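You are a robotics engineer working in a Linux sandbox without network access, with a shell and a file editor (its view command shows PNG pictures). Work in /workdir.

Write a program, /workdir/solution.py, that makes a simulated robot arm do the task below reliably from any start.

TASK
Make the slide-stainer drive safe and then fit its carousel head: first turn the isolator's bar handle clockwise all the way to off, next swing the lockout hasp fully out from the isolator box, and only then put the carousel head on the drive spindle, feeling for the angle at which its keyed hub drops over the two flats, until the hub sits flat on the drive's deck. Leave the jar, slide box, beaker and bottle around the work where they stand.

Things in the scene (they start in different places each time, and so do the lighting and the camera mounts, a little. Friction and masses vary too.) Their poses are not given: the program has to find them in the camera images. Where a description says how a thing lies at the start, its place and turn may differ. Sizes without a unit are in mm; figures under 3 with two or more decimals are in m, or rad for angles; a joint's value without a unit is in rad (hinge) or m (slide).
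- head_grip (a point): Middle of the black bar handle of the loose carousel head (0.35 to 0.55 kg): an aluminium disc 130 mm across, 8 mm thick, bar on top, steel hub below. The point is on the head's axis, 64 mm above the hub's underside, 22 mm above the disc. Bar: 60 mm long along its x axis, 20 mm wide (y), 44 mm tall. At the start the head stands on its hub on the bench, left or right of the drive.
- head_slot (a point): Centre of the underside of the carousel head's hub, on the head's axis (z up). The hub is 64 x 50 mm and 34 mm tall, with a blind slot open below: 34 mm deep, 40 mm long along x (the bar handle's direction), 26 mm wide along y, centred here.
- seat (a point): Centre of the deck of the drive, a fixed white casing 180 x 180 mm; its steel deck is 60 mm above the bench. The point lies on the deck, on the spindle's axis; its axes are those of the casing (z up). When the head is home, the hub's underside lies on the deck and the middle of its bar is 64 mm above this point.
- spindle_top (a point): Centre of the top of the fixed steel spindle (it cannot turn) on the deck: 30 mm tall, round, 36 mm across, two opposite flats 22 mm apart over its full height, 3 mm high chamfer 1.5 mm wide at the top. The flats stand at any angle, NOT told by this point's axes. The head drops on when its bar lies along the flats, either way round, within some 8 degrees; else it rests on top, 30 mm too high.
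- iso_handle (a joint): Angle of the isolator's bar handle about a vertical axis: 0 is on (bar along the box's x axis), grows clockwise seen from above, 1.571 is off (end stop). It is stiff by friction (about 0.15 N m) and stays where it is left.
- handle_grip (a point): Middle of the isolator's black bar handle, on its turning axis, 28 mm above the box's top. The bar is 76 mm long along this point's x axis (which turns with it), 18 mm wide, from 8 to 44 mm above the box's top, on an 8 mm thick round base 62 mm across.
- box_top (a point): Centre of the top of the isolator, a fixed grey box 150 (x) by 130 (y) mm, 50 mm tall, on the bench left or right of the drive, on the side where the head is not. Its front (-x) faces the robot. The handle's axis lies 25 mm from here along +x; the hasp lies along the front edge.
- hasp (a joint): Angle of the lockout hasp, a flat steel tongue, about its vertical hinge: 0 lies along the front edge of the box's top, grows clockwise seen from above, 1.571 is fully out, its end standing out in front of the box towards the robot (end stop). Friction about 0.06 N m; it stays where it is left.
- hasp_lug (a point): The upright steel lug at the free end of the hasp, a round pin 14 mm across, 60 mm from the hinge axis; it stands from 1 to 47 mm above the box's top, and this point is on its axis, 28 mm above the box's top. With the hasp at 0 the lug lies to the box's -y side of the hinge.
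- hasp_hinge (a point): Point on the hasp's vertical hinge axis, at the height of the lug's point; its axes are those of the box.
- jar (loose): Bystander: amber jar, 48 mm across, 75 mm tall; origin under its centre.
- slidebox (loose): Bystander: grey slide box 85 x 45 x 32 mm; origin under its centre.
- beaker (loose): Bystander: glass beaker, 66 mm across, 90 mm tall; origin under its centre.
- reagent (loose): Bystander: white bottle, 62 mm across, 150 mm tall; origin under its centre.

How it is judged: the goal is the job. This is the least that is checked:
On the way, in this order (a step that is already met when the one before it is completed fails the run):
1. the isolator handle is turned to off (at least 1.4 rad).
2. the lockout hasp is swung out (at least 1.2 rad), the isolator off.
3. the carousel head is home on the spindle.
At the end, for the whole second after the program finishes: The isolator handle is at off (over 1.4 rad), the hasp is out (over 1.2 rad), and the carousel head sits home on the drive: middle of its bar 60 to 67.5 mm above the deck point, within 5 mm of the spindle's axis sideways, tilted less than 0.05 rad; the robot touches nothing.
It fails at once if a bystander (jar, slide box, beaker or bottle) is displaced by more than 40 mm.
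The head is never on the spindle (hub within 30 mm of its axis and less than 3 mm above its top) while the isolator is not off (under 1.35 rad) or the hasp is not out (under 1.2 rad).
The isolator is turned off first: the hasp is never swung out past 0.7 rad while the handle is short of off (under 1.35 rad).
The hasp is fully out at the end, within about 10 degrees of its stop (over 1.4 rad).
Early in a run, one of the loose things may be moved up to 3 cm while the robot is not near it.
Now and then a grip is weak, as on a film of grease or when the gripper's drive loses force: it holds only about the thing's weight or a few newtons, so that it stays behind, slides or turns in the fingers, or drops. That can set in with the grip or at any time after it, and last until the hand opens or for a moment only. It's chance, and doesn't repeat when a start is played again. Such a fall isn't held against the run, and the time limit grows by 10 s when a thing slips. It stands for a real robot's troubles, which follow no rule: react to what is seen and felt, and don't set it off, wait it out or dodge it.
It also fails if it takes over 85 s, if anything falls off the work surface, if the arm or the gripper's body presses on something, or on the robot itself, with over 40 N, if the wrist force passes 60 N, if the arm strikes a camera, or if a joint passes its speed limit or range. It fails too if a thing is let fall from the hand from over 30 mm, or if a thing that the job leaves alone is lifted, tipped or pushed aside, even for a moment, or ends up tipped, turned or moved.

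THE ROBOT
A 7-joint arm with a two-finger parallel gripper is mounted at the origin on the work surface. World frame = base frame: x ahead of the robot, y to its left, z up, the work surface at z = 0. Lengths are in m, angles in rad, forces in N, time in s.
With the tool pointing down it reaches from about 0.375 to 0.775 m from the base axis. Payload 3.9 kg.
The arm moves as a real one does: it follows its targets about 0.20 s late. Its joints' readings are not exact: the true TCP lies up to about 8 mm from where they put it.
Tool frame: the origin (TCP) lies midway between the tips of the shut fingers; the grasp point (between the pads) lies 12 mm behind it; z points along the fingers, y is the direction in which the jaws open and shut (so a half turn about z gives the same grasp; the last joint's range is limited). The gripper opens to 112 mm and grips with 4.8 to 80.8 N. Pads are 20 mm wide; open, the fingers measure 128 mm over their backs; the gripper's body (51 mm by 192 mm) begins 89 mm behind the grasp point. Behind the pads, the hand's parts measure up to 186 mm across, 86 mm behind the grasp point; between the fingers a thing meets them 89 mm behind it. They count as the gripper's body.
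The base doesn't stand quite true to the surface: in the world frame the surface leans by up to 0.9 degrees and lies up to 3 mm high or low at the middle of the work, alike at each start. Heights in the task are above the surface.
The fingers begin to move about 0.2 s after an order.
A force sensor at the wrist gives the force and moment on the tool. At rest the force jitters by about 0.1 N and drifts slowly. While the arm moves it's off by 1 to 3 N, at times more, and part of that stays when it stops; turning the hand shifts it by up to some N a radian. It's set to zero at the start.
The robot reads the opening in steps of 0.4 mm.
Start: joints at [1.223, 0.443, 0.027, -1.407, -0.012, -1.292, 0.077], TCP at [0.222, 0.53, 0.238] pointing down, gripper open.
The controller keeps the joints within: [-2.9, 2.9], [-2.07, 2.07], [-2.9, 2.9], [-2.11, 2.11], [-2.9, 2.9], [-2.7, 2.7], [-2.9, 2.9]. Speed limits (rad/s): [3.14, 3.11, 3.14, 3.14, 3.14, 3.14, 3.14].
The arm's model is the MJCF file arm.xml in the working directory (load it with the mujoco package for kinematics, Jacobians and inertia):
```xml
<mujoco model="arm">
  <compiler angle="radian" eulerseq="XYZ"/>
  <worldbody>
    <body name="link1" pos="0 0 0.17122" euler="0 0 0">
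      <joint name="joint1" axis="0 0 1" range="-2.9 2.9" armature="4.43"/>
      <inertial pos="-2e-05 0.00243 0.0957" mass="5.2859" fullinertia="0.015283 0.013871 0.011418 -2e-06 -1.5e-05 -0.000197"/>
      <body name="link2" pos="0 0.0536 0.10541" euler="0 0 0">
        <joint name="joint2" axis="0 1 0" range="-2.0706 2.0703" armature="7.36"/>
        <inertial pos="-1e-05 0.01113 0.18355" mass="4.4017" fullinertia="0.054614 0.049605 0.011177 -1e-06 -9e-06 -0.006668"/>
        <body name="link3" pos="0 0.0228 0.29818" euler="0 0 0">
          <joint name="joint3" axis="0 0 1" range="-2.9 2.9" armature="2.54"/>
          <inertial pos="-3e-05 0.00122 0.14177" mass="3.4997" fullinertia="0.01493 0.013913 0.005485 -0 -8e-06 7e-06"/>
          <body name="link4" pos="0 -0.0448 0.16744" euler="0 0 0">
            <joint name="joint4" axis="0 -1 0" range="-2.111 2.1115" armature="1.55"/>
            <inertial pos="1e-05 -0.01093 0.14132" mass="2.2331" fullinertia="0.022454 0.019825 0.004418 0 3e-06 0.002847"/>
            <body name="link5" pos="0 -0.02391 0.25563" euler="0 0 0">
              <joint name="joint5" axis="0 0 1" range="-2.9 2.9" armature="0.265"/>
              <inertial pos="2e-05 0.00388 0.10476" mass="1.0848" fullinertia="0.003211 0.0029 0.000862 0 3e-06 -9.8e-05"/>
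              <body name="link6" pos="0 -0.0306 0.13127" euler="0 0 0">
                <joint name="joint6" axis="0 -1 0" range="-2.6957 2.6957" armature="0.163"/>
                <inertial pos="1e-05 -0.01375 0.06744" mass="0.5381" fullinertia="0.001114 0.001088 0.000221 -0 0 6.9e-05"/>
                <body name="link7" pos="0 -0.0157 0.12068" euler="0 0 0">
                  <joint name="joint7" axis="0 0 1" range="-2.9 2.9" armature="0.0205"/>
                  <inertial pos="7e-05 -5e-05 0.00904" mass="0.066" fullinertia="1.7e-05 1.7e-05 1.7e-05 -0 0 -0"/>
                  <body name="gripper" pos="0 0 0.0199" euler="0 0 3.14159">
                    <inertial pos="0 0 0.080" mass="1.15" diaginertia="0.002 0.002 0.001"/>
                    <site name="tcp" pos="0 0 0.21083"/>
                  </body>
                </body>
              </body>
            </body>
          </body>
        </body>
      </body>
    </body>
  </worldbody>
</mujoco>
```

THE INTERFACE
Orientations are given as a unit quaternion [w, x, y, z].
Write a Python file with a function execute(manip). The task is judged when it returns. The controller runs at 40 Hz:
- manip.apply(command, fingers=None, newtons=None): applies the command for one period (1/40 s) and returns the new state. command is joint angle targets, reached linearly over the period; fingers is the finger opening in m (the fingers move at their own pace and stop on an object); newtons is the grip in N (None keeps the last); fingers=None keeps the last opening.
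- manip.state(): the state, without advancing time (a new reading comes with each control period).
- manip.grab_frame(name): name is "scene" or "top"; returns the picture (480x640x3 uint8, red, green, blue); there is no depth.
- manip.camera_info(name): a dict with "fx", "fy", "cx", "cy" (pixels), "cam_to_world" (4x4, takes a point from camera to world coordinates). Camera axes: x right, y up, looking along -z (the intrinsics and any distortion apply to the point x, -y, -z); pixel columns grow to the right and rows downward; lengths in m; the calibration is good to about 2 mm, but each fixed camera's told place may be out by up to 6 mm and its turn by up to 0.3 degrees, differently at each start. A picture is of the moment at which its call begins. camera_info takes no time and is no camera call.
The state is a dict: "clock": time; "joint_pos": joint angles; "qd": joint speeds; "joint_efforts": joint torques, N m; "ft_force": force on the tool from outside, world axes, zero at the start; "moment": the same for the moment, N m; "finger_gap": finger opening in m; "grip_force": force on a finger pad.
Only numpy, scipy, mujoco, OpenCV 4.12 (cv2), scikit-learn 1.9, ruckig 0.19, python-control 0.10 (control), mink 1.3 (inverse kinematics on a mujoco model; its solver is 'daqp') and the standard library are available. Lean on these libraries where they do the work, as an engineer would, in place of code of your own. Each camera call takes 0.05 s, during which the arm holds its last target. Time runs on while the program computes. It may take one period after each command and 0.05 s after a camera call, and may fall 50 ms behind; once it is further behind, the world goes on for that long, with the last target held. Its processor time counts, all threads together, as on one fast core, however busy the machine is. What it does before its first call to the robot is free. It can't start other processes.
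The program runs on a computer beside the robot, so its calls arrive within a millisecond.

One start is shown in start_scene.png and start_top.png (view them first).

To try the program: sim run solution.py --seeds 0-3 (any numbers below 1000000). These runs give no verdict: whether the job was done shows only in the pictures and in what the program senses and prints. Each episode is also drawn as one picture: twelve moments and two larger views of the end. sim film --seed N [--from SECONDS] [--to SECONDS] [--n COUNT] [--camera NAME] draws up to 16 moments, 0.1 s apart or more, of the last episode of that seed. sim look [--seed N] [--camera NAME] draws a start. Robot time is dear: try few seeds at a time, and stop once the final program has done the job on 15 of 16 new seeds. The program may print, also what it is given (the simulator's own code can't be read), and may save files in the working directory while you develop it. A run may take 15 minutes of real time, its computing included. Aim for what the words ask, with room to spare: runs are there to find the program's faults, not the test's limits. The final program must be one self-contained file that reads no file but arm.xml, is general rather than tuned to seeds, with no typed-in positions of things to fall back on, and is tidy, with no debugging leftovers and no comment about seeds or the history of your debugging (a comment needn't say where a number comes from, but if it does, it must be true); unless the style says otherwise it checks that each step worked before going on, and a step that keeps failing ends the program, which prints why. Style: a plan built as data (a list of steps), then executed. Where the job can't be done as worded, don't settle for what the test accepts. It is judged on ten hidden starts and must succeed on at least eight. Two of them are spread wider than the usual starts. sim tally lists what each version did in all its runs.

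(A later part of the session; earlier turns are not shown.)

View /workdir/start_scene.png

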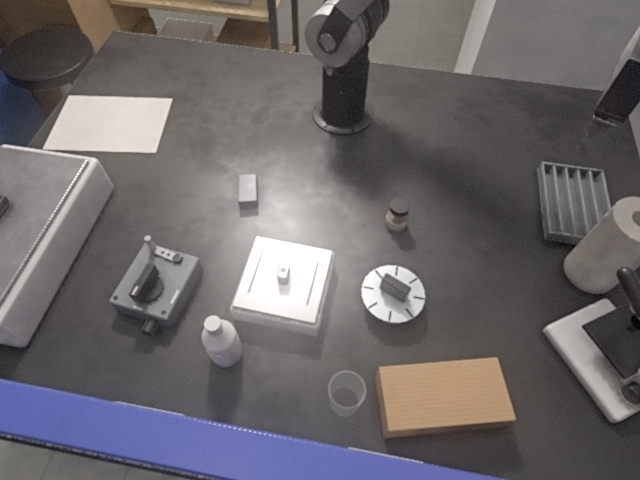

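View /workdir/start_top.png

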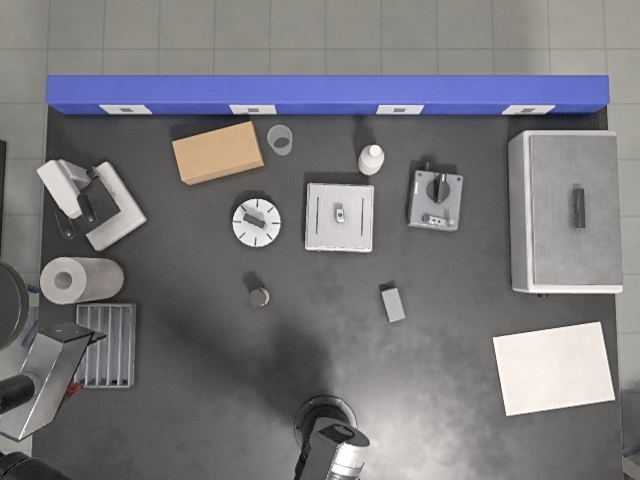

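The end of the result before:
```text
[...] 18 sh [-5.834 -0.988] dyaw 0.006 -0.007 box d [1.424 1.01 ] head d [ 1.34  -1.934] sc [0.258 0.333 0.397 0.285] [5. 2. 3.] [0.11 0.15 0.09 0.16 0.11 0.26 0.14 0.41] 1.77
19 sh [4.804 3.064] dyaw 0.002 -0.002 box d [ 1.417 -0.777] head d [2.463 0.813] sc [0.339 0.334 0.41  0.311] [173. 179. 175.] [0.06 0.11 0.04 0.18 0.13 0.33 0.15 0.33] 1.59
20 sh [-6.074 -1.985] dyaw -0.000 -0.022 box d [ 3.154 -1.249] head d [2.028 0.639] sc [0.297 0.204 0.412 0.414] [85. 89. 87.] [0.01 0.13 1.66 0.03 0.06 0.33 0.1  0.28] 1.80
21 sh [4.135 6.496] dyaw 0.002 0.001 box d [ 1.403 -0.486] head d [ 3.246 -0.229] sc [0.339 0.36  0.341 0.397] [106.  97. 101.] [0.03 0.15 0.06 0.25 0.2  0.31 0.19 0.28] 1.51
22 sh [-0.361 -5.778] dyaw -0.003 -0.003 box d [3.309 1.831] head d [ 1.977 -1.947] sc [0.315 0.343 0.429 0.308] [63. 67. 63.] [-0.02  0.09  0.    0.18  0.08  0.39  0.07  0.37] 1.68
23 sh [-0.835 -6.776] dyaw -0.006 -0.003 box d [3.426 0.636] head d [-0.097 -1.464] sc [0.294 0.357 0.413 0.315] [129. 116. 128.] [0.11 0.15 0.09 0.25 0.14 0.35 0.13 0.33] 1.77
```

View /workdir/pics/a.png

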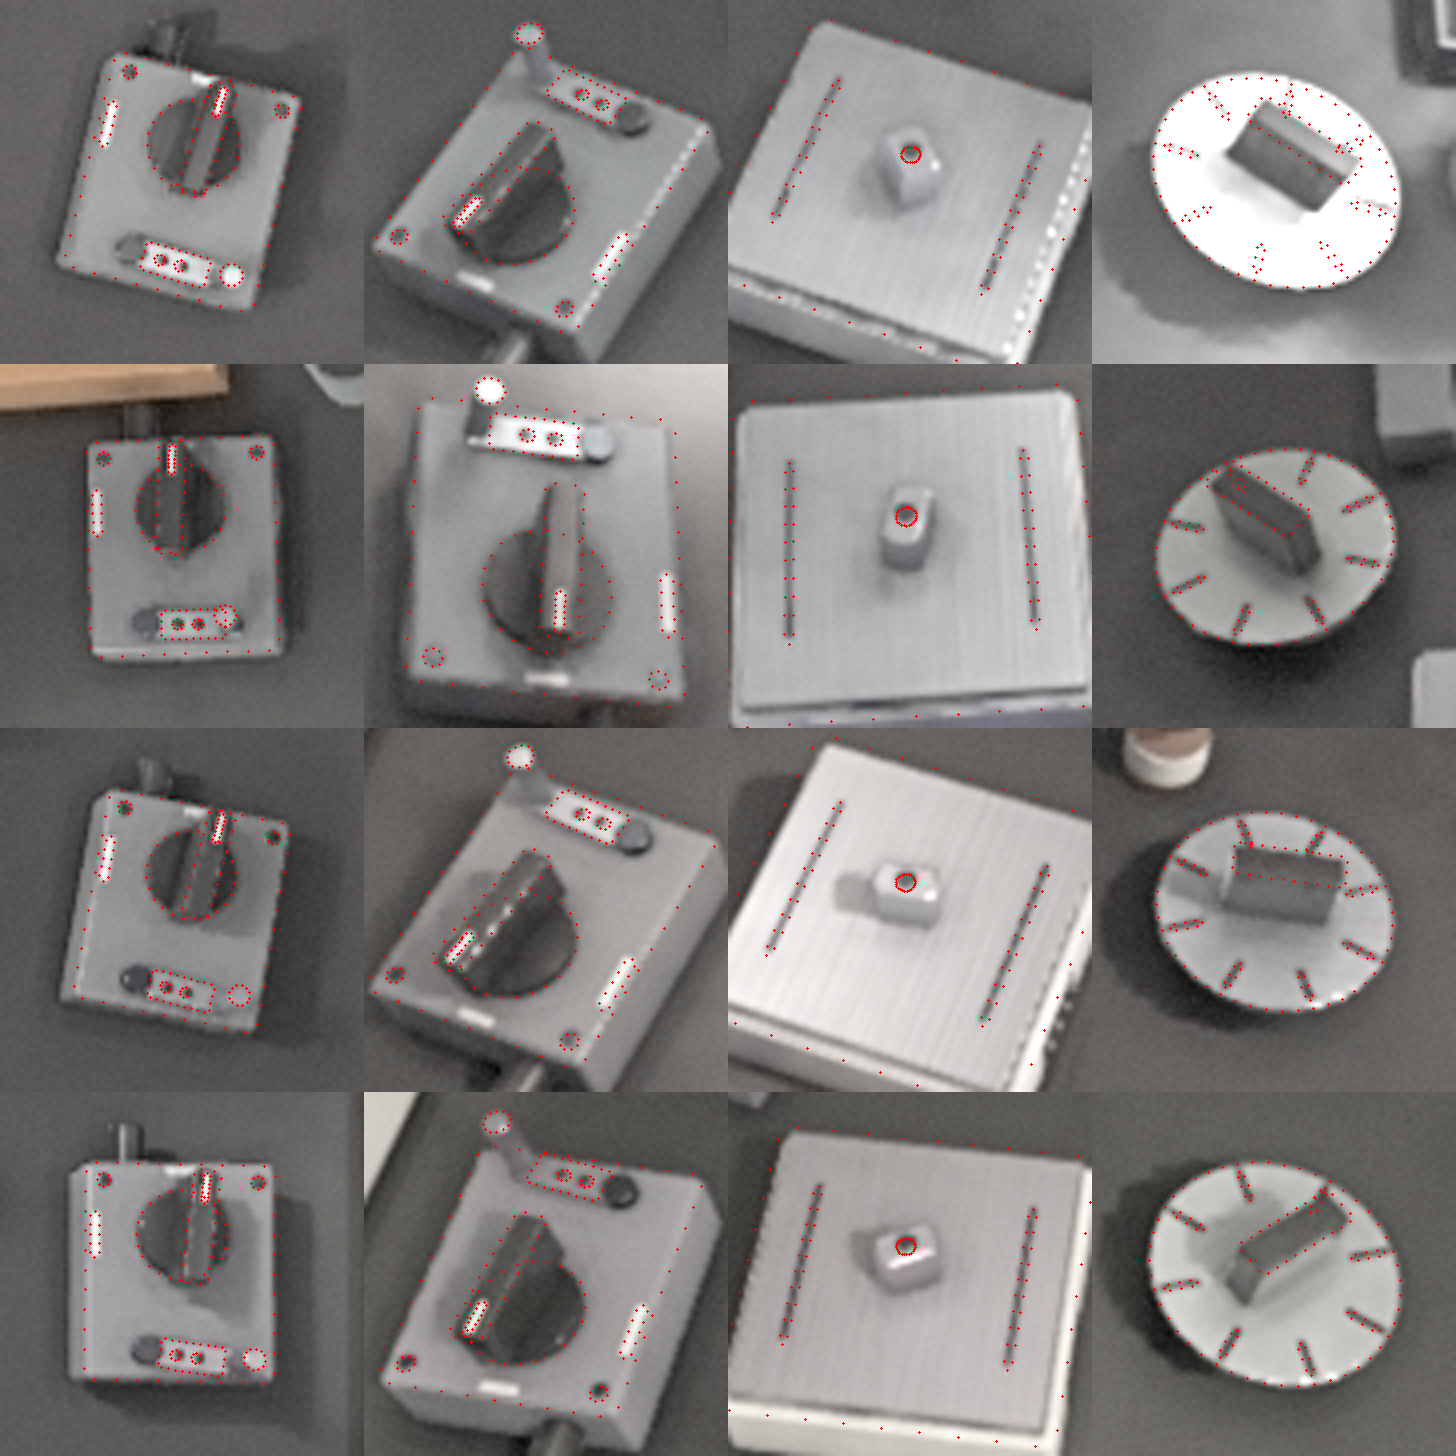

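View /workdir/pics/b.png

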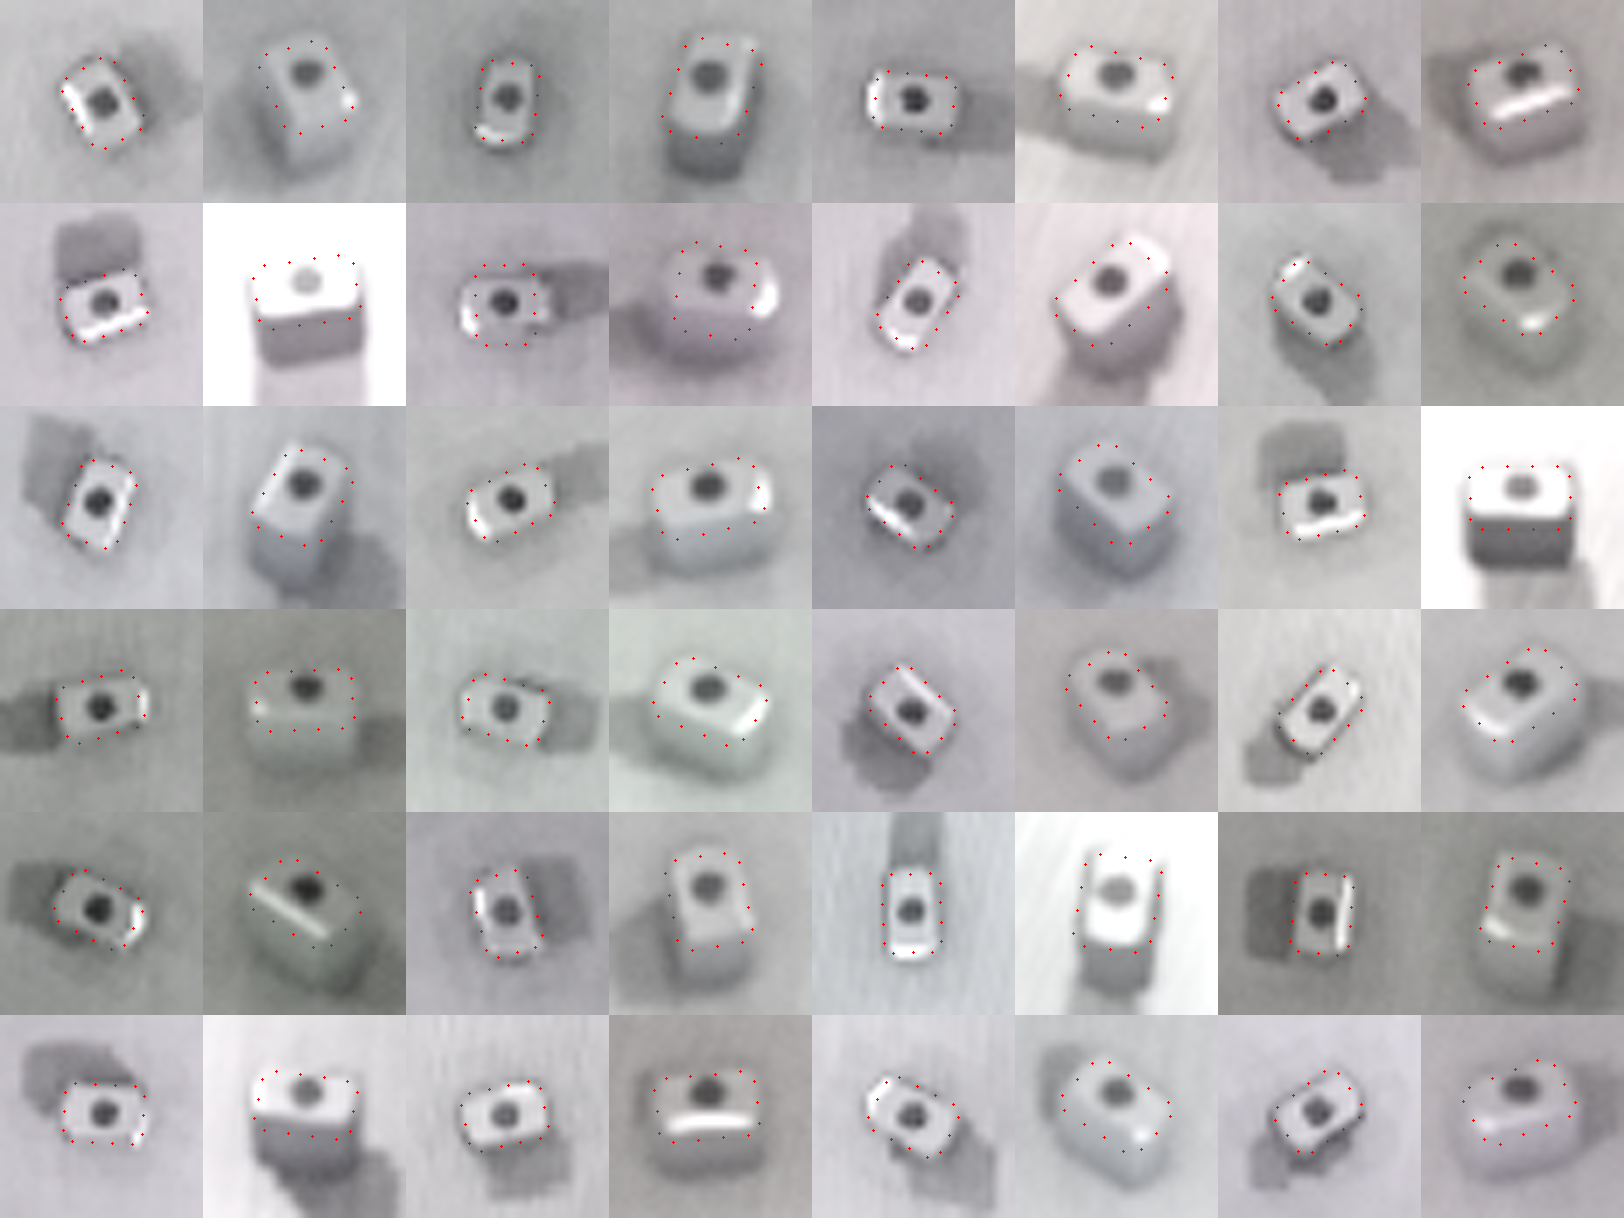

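```bash
cd /workdir; cat > dev/arm.py <<'E'
import mink, mujoco, ruckig
DT = 1 / 40
TOOL_DOWN = np.diag([1.0, -1.0, -1.0])
class Arm:
    def __init__(self, manip):
        self.manip = manip
        self.model = mujoco.MjModel.from_xml_path("arm.xml")
        self.data = mujoco.MjData(self.model)
        self.config = mink.Configuration(self.model)
        self.reach = mink.FrameTask("tcp", "site", position_cost=1.0, orientation_cost=0.3)
        self.elbow = mink.PostureTask(self.model, cost=[0, 0, 0.02, 0, 0, 0, 0])
        self.elbow.set_target(np.zeros(7))
        self.limits = [mink.ConfigurationLimit(self.model)]
        self.state = manip.state()
        self.config.update(self.state["joint_pos"])
        R=self.config.get_transform_frame_to_world("tcp","site").rotation().as_matrix()
        self.pose = flat_pose(self.tcp(), np.arctan2(R[1,0],R[0,0]))
    def tcp(self):
        self.data.qpos[:] = self.state["joint_pos"]
        mujoco.mj_kinematics(self.model, self.data)
        return self.data.site("tcp").xpos.copy()
    def step(self, pose, fingers=None, newtons=None):
        self.reach.set_target(mink.SE3.from_rotation_and_translation(mink.SO3.from_matrix(pose_rotation(pose) @ TOOL_DOWN), pose[:3]))
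        for _ in range(2):
            self.config.integrate_inplace(mink.solve_ik(self.config,[self.reach,self.elbow],DT,"daqp",damping=1e-6,limits=self.limits),DT)
        self.pose=pose.copy()
        self.state=self.manip.apply(self.config.q,fingers,newtons)
    def hold(self,t,fingers=None,newtons=None):
        for _ in range(round(t/DT)): self.step(self.pose,fingers,newtons)
    def move(self,goal,speed=.4):
        cyl=lambda p:[np.arctan2(p[1],p[0]),np.hypot(p[0],p[1]),*p[2:]]
        i=ruckig.InputParameter(6);i.current_position=cyl(self.pose);i.target_position=cyl(goal)
        i.max_velocity=[speed/.55,speed,speed,1.5,.6,.6];i.max_acceleration=[2,1.2,1.2,4,2,2];i.max_jerk=[10,6,6,25,10,10]
        i.synchronization=ruckig.Synchronization.Phase
        tr=ruckig.Trajectory(6);ruckig.Ruckig(6).calculate(i,tr)
        for t in np.arange(DT,tr.duration+DT,DT):
            a,r,*rest=tr.at_time(min(t,tr.duration))[0]
            self.step(np.array([r*np.cos(a),r*np.sin(a),*rest]))
E
cat > dev/exp_tail.py <<'E'
def execute(manip):
    np.set_printoptions(precision=2,suppress=True,linewidth=200)
    arm=Arm(manip);print(arm.pose)
    T,S=[View(manip.grab_frame(n),manip.camera_info(n)) for n in('top','scene')]
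    c,e,_=find_fixture(T,S,BOX,BOX_Z);box=(c+e)/2;ang=joint_angle([T],HANDLE,c,HANDLE_AXIS)[0]
    ax=box[:3]+rot_z(box[3])@HANDLE_AXIS;yaw=box[3]-ang
    yaw=arm.pose[3]-1.2+np.arctan2(ax[1],ax[0])+.7+wrap(yaw-(arm.pose[3]-1.2+np.arctan2(ax[1],ax[0])+.7),np.pi)
    def pr(tag):
        s=arm.state;R=rot_z(arm.pose[3])
        print(tag,'%.2f'%s['clock'],'err',(arm.tcp()-arm.pose[:3])*1e3,'dq7 %.3f'%(s['joint_pos'][6]-arm.config.q[6]),'F',s['ft_force']@R,'M',s['moment']@R,'gap %.1f g %.1f'%(s['finger_gap']*1e3,s['grip_force']),'yaw %.2f'%(yaw-arm.pose[3]))
    arm.hold(.1,0.0,20)
    arm.move(flat_pose([*ax[:2],.24],yaw));arm.move(flat_pose(ax+UP*.062,yaw))
    for _ in range(8):arm.hold(.1);pr('settle')
    print(arm.config.q)
    f0=arm.state['ft_force'][2]
    for i in range(160):
        arm.step(arm.pose-np.r_[UP*.008*DT,0,0,0])
        if i%10==0 or arm.state['ft_force'][2]-f0>1:pr('down')
        if arm.state['ft_force'][2]-f0>4:break
    z=arm.tcp()[2];print('z',z)
    for _ in range(14):arm.hold(DT);pr('stop')
    arm.move(flat_pose([*ax[:2],z+.01],yaw));arm.hold(1,.06)
    arm.move(flat_pose([*ax[:2],z-.022],yaw));arm.hold(.4);pr('open')
    for _ in range(16):arm.hold(.1,0,12);pr('close')
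    for i in range(200):
        p=arm.pose.copy();p[3]-=.4*DT
        y=rot_z(p[3])[:,1];fy=arm.state['ft_force']@y
        p[:3]+=y*np.clip(fy-np.clip(fy,-2,2),-20,20)*.0004*DT
        arm.step(p)
        if i%5==0:pr('turn')
        if yaw-p[3]+ang>1.8 or abs(arm.state['moment'][2])>1:break
    print((arm.pose[:3]-ax)*1e3,ang)
    for _ in range(8):arm.hold(.1,.06);pr('open')
    arm.move(flat_pose([*ax[:2],.2],arm.pose[3]))
E
cat dev/vis.py dev/arm.py dev/exp_tail.py > dev/exp.py; sim run dev/exp.py --seeds 1
```

```text
seed 1: ran (17.69 s, 0.17 s of it while the program computed)
  peaks (forces smoothed over 0.04 s; joint_speed as a share of its limit): {'wrist_N': 23.63, 'joint_speed': 0.23}
  printed:
    [0.22 0.53 0.24 1.17 0.   0.  ]
    settle 3.09 err [0.22 0.22 5.03] dq7 -0.000 F [-0.65  0.1  -1.23] M [-0.   -0.01 -0.  ] gap 0.4 g 0.0 yaw 0.00
    settle 3.19 err [0.39 0.01 2.52] dq7 -0.000 F [-0.1  -0.01 -0.54] M [ 0.01 -0.    0.  ] gap 0.4 g 0.0 yaw 0.00
    settle 3.29 err [ 0.47 -0.15  1.58] dq7 -0.000 F [-0.11  0.4  -0.24] M [-0.  0.  0.] gap 0.4 g 0.0 yaw 0.00
    settle 3.39 err [ 0.42 -0.28  1.05] dq7 -0.000 F [-0.38 -0.03  0.02] M [-0. -0.  0.] gap 0.4 g 0.0 yaw 0.00
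    settle 3.49 err [ 0.34 -0.38  0.66] dq7 -0.000 F [-0.39 -0.   -0.07] M [-0.01 -0.01  0.01] gap 0.4 g 0.0 yaw 0.00
    settle 3.59 err [ 0.26 -0.43  0.4 ] dq7 -0.000 F [-0.35  0.23 -0.2 ] M [0. 0. 0.] gap 0.4 g 0.0 yaw 0.00
    settle 3.69 err [ 0.1  -0.22  0.22] dq7 -0.000 F [-0.48  0.09 -0.08] M [ 0.01 -0.   -0.01] gap 0.4 g 0.0 yaw 0.00
    settle 3.79 err [ 0.07 -0.24  0.13] dq7 -0.000 F [-0.28  0.28 -0.07] M [ 0. -0. -0.] gap 0.4 g 0.0 yaw 0.00
    [ 0.39  0.75  0.   -1.23  0.   -1.16  0.44]
    down 3.82 err [ 0.06 -0.24  0.31] dq7 -0.000 F [-0.14  0.16 -0.13] M [ 0.01 -0.01  0.  ] gap 0.4 g 0.0 yaw 0.00
    down 4.07 err [ 0.05 -0.24  1.46] dq7 -0.000 F [-0.28  0.45  0.1 ] M [-0.01 -0.    0.01] gap 0.4 g 0.0 yaw 0.00
    down 4.32 err [ 0.02 -0.26  1.53] dq7 -0.000 F [-0.18  0.03 -0.09] M [ 0. -0. -0.] gap 0.4 g 0.0 yaw 0.00
    down 4.57 err [ 0.03 -0.25  1.56] dq7 -0.000 F [-0.25  0.09  0.04] M [ 0.    0.01 -0.  ] gap 0.4 g 0.0 yaw 0.00
    down 4.82 err [ 0.03 -0.25  1.57] dq7 -0.000 F [-0.44  0.24 -0.02] M [-0.01  0.   -0.  ] gap 0.4 g 0.0 yaw 0.00
    down 5.07 err [-0.11  0.27  1.5 ] dq7 -0.000 F [-0.67 -0.05  0.19] M [ 0.01 -0.    0.  ] gap 0.4 g 0.0 yaw 0.00
    down 5.32 err [-0.13  0.34  1.49] dq7 -0.000 F [-0.6   0.04  0.38] M [-0.01 -0.01 -0.  ] gap 0.4 g 0.0 yaw 0.00
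    down 5.57 err [-0.13  0.34  1.49] dq7 -0.000 F [0.12 0.31 0.45] M [-0.    0.    0.01] gap 0.4 g 0.0 yaw 0.00
    down 5.82 err [-0.13  0.35  1.49] dq7 -0.000 F [-0.65  0.01 -0.08] M [-0.   -0.   -0.01] gap 0.4 g 0.0 yaw 0.00
    down 6.02 err [-0.09  0.35  1.57] dq7 -0.000 F [-1.15  0.18  4.1 ] M [-0.01  0.11 -0.01] gap 0.4 g 2.1 yaw 0.00
    z 0.0957650091825196
    stop 6.04 err [-0.08  0.35  1.53] dq7 -0.000 F [-1.52 -0.2   5.76] M [-0.01  0.19 -0.01] gap 0.4 g 2.9 yaw 0.00
    stop 6.07 err [-0.07  0.35  1.54] dq7 -0.000 F [-1.91 -0.27  5.57] M [-0.04  0.27  0.02] gap 0.4 g 2.7 yaw 0.00
    stop 6.09 err [-0.06  0.35  1.53] dq7 -0.000 F [-2.28 -0.3   5.82] M [-0.08  0.36 -0.01] gap 0.4 g 2.9 yaw 0.00
    stop 6.12 err [-0.05  0.36  1.53] dq7 -0.000 F [-2.54 -0.4   5.93] M [-0.11  0.41 -0.  ] gap 0.4 g 2.9 yaw 0.00
    stop 6.14 err [-0.04  0.36  1.53] dq7 -0.000 F [-2.8  -0.52  6.01] M [-0.12  0.45 -0.01] gap 0.4 g 2.9 yaw 0.00
    stop 6.17 err [-0.05  0.36  1.5 ] dq7 -0.000 F [-2.61 -0.53  7.68] M [-0.08  0.41 -0.01] gap 0.4 g 3.8 yaw 0.00
    stop 6.19 err [-0.04  0.35  1.48] dq7 -0.000 F [-2.87 -0.36  9.14] M [-0.08  0.47 -0.  ] gap 0.4 g 4.6 yaw 0.00
    stop 6.22 err [-0.04  0.35  1.47] dq7 -0.000 F [-3.06 -0.42  9.56] M [-0.1   0.49 -0.01] gap 0.4 g 4.7 yaw 0.00
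    stop 6.24 err [-0.04  0.36  1.47] dq7 -0.000 F [-3.11 -0.54  9.66] M [-0.09  0.52 -0.  ] gap 0.4 g 4.8 yaw 0.00
    stop 6.27 err [-0.04  0.36  1.47] dq7 -0.000 F [-3.27 -0.48  9.8 ] M [-0.1   0.54  0.  ] gap 0.4 g 4.9 yaw 0.00
    stop 6.29 err [-0.03  0.36  1.47] dq7 -0.000 F [-3.24 -0.45  9.98] M [-0.11  0.54 -0.  ] gap 0.4 g 5.0 yaw 0.00
    stop 6.32 err [-0.03  0.36  1.47] dq7 -0.000 F [-3.37 -0.62 10.03] M [-0.1   0.55 -0.01] gap 0.4 g 5.1 yaw 0.00
    stop 6.34 err [-0.03  0.35  1.46] dq7 -0.000 F [-3.46 -0.44 10.27] M [-0.11  0.55 -0.01] gap 0.4 g 5.1 yaw 0.00
    stop 6.37 err [-0.03  0.36  1.46] dq7 -0.000 F [-3.45 -0.66 10.28] M [-0.11  0.57  0.  ] gap 0.4 g 5.1 yaw 0.00
    open 8.74 err [0.18 0.17 0.58] dq7 -0.000 F [-0.46 -0.06  0.03] M [-0.  0. -0.] gap 59.9 g 0.0 yaw 0.00
    close 8.84 err [0.12 0.15 0.36] dq7 -0.000 F [-0.42 -0.06  0.21] M [-0.  0.  0.] gap 59.9 g 0.0 yaw 0.00
    close 8.94 err [0.08 0.12 0.21] dq7 -0.000 F [-0.68  0.01  0.11] M [-0.    0.   -0.01] gap 59.9 g 0.0 yaw 0.00
    close 9.04 err [0.04 0.11 0.11] dq7 -0.000 F [-0.52  0.02  0.04] M [-0.   -0.01  0.  ] gap 52.4 g 0.0 yaw 0.00
    close 9.14 err [0.02 0.1  0.05] dq7 -0.000 F [-0.44  0.16  0.18] M [-0.   -0.01  0.  ] gap 40.5 g 0.0 yaw 0.00
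    close 9.24 err [0.01 0.1  0.02] dq7 -0.000 F [-0.55  0.14  0.14] M [ 0.01 -0.    0.  ] gap 27.8 g 0.0 yaw 0.00
    close 9.34 err [ 0.2   2.52 -0.09] dq7 -0.000 F [-5.04 13.29  8.52] M [3.06 0.9  0.13] gap 17.9 g 12.0 yaw 0.00
    close 9.44 err [ 0.2   2.55 -0.09] dq7 -0.000 F [-4.26 12.11  8.71] M [2.77 0.87 0.13] gap 17.9 g 12.0 yaw 0.00
    close 9.54 err [ 0.19  2.56 -0.09] dq7 -0.000 F [-3.89 11.74  8.65] M [2.62 0.83 0.13] gap 17.9 g 12.0 yaw 0.00
    close 9.64 err [ 0.2   2.55 -0.09] dq7 -0.000 F [-3.89 11.64  8.69] M [2.62 0.82 0.13] gap 17.9 g 12.0 yaw 0.00
    close 9.74 err [ 0.19  2.56 -0.09] dq7 -0.000 F [-3.94 11.67  8.94] M [2.62 0.83 0.12] gap 17.9 g 12.0 yaw 0.00
    close 9.84 err [ 0.19  2.56 -0.09] dq7 -0.000 F [-3.99 11.73  8.77] M [2.62 0.82 0.13] gap 17.9 g 12.0 yaw 0.00
    close 9.94 err [ 0.19  2.55 -0.09] dq7 -0.000 F [-4.02 11.76  8.72] M [2.64 0.82 0.14] gap 17.9 g 12.0 yaw 0.00
    close 10.04 err [ 0.19  2.56 -0.09] dq7 -0.000 F [-3.91 11.57  8.7 ] M [2.62 0.81 0.13] gap 17.9 g 12.0 yaw 0.00
    close 10.14 err [ 0.19  2.56 -0.09] dq7 -0.000 F [-3.98 11.62  8.72] M [2.63 0.82 0.12] gap 17.9 g 12.0 yaw 0.00
    close 10.24 err [ 0.19  2.56 -0.09] dq7 -0.000 F [-3.95 11.72  8.78] M [2.62 0.82 0.12] gap 17.9 g 12.0 yaw 0.00
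    close 10.34 err [ 0.19  2.56 -0.09] dq7 -0.000 F [-3.9  11.77  8.67] M [2.63 0.82 0.13] gap 17.9 g 12.0 yaw 0.00
    turn 10.37 err [ 0.19  2.46 -0.09] dq7 -0.010 F [-4.16 11.65  8.65] M [2.62 0.86 0.13] gap 17.9 g 12.0 yaw 0.01
    turn 10.49 err [ 0.15  1.98 -0.09] dq7 -0.051 F [-4.25 11.15  8.56] M [2.55 0.98 0.15] gap 17.9 g 12.0 yaw 0.06
    turn 10.62 err [ 0.09  1.52 -0.09] dq7 -0.070 F [-4.56 10.68  8.23] M [2.42 1.1  0.16] gap 17.9 g 12.0 yaw 0.11
    turn 10.74 err [ 0.01  1.11 -0.09] dq7 -0.076 F [-5.73 10.    8.51] M [2.27 1.22 0.15] gap 17.9 g 12.0 yaw 0.16
    turn 10.87 err [-0.08  0.7  -0.09] dq7 -0.078 F [-7.07  8.95  8.99] M [2.09 1.33 0.16] gap 17.9 g 12.0 yaw 0.21
    turn 10.99 err [-0.18  0.34 -0.09] dq7 -0.079 F [-6.38  7.63  9.3 ] M [1.91 1.42 0.16] gap 17.9 g 12.0 yaw 0.26
    turn 11.12 err [-0.27  0.07 -0.09] dq7 -0.079 F [-6.84  7.04  9.35] M [1.7  1.53 0.17] gap 17.9 g 12.0 yaw 0.31
    turn 11.24 err [-0.37 -0.17 -0.09] dq7 -0.079 F [-7.73  6.61  9.6 ] M [1.52 1.6  0.16] gap 17.9 g 12.0 yaw 0.36
    turn 11.37 err [-0.46 -0.39 -0.1 ] dq7 -0.079 F [-7.56  5.5   9.93] M [1.31 1.68 0.16] gap 17.9 g 12.0 yaw 0.41
    turn 11.49 err [-0.51 -0.53 -0.13] dq7 -0.079 F [-8.56  3.12 12.34] M [0.93 1.87 0.17] gap 17.9 g 12.0 yaw 0.46
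    turn 11.62 err [-0.53 -0.57 -0.13] dq7 -0.078 F [-9.6   1.61 13.24] M [0.71 1.94 0.16] gap 17.9 g 12.0 yaw 0.51
    turn 11.74 err [-0.55 -0.61 -0.14] dq7 -0.078 F [-8.28  1.05 13.73] M [0.53 1.87 0.17] gap 17.9 g 12.0 yaw 0.56
    turn 11.87 err [-0.56 -0.64 -0.15] dq7 -0.078 F [-9.04  0.08 14.29] M [0.31 1.83 0.16] gap 17.9 g 12.0 yaw 0.61
    turn 11.99 err [-0.58 -0.67 -0.15] dq7 -0.078 F [-7.58 -0.97 13.41] M [0.05 1.79 0.16] gap 17.9 g 12.0 yaw 0.66
    turn 12.12 err [-0.61 -0.71 -0.15] dq7 -0.078 F [-8.05 -0.45 12.76] M [0.04 1.69 0.17] gap 17.9 g 12.0 yaw 0.71
    turn 12.24 err [-0.63 -0.74 -0.16] dq7 -0.078 F [-8.11 -1.95 13.87] M [-0.22  1.64  0.17] gap 17.9 g 12.0 yaw 0.76
    turn 12.37 err [-0.67 -0.77 -0.16] dq7 -0.078 F [-7.09 -2.51 12.72] M [-0.22  1.53  0.17] gap 17.9 g 12.0 yaw 0.81
    turn 12.49 err [-0.66 -0.77 -0.17] dq7 -0.078 F [-7.44 -3.67 13.62] M [-0.47  1.5   0.17] gap 18.3 g 12.0 yaw 0.86
    turn 12.62 err [-0.65 -0.76 -0.17] dq7 -0.078 F [-6.5  -3.03 13.08] M [-0.48  1.4   0.17] gap 18.3 g 12.0 yaw 0.91
    turn 12.74 err [-0.6  -0.74 -0.18] dq7 -0.078 F [-6.12 -5.25 13.54] M [-0.73  1.34  0.17] gap 18.3 g 12.0 yaw 0.96
    turn 12.87 err [-0.52 -0.7  -0.17] dq7 -0.078 F [-5.55 -4.14 12.27] M [-0.73  1.26  0.17] gap 18.3 g 12.0 yaw 1.01
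    turn 12.99 err [-0.44 -0.66 -0.18] dq7 -0.078 F [-4.73 -5.36 12.96] M [-0.98  1.19  0.17] gap 18.3 g 12.0 yaw 1.06
    turn 13.12 err [-0.31 -0.6  -0.18] dq7 -0.078 F [-5.95 -5.38 12.9 ] M [-0.98  1.13  0.17] gap 18.3 g 12.0 yaw 1.11
    turn 13.24 err [-0.16 -0.55 -0.19] dq7 -0.078 F [-4.91 -6.02 12.81] M [-1.24  1.05  0.17] gap 18.3 g 12.0 yaw 1.16
    turn 13.37 err [ 0.02 -0.49 -0.19] dq7 -0.078 F [-4.77 -7.56 13.3 ] M [-1.48  0.97  0.17] gap 18.3 g 12.0 yaw 1.21
    turn 13.49 err [ 0.27 -0.43 -0.19] dq7 -0.078 F [-3.97 -8.62 12.81] M [-1.51  0.89  0.17] gap 18.3 g 12.0 yaw 1.26
    turn 13.62 err [ 0.56 -0.36 -0.2 ] dq7 -0.079 F [-3.31 -9.23 12.95] M [-1.74  0.8   0.17] gap 18.3 g 12.0 yaw 1.31
    turn 13.74 err [ 0.86 -0.33 -0.24] dq7 -0.079 F [-3.03 -7.84 16.  ] M [-1.61  0.77  0.16] gap 18.3 g 12.0 yaw 1.36
    turn 13.87 err [ 1.07 -0.33 -0.29] dq7 -0.079 F [-3.33 -6.95 18.26] M [-1.41  0.75  0.17] gap 18.3 g 12.0 yaw 1.41
    turn 13.99 err [ 1.25 -0.34 -0.34] dq7 -0.079 F [-3.44 -5.84 20.56] M [-1.15  0.72  0.17] gap 18.3 g 12.0 yaw 1.46
    turn 14.12 err [ 1.38 -0.38 -0.41] dq7 -0.079 F [-3.21 -4.54 20.8 ] M [-0.84  0.67  0.17] gap 18.3 g 12.0 yaw 1.51
    turn 14.24 err [ 1.42 -0.43 -0.46] dq7 -0.079 F [-4.76 -4.65 23.68] M [-0.79  1.    0.15] gap 18.3 g 12.0 yaw 1.56
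    turn 14.37 err [ 1.51 -0.54 -0.77] dq7 -0.079 F [-3.16 -3.73 19.12] M [-0.55  0.69  0.28] gap 18.3 g 12.1 yaw 1.61
    turn 14.49 err [ 1.58 -0.77 -1.1 ] dq7 -0.079 F [-3.78 -2.7  15.34] M [-0.37  0.65  0.35] gap 19.1 g 12.6 yaw 1.66
    turn 14.62 err [ 1.59 -0.96 -1.32] dq7 -0.079 F [-3.08 -1.52 13.55] M [-0.18  0.52  0.41] gap 20.2 g 13.3 yaw 1.71
    [-2.3   2.12 23.77] 0.06000000000000022
    open 14.79 err [ 1.58 -1.17 -1.53] dq7 -0.043 F [-1.84 -0.02 10.93] M [0.04 0.41 0.53] gap 21.4 g 14.6 yaw 1.74
    open 14.89 err [ 1.57 -1.33 -1.57] dq7 -0.020 F [-1.22  0.11 10.56] M [0.08 0.34 0.56] gap 21.8 g 15.1 yaw 1.74
    open 14.99 err [ 0.46 -1.76 -2.48] dq7 -0.007 F [-0.65 -0.85  0.01] M [-0.02  0.   -0.01] gap 29.8 g 0.0 yaw 1.74
    open 15.09 err [ 0.17 -1.93 -2.68] dq7 -0.003 F [-0.2  -0.39  0.22] M [ 0.01 -0.02 -0.02] gap 41.7 g 0.0 yaw 1.74
    open 15.19 err [ 0.16 -1.9  -2.68] dq7 -0.001 F [-0.42 -0.66 -0.1 ] M [-0.01 -0.   -0.01] gap 54.0 g 0.0 yaw 1.74
    open 15.29 err [-0.05 -1.31 -2.68] dq7 -0.000 F [-0.55 -0.79 -0.2 ] M [ 0.01  0.   -0.01] gap 59.2 g 0.0 yaw 1.74
    open 15.39 err [-0.37 -0.4  -2.68] dq7 -0.000 F [-0.52 -0.4   0.18] M [-0.    0.02 -0.01] gap 59.9 g 0.0 yaw 1.74
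    open 15.49 err [-0.38 -0.3  -2.41] dq7 -0.000 F [-0.42 -0.34  0.06] M [ 0.02  0.   -0.01] gap 59.9 g 0.0 yaw 1.74
seed 1 drawn, picture: /workdir/pics/film_27_1.png
1 run
```

View /workdir/pics/film_27_1.png

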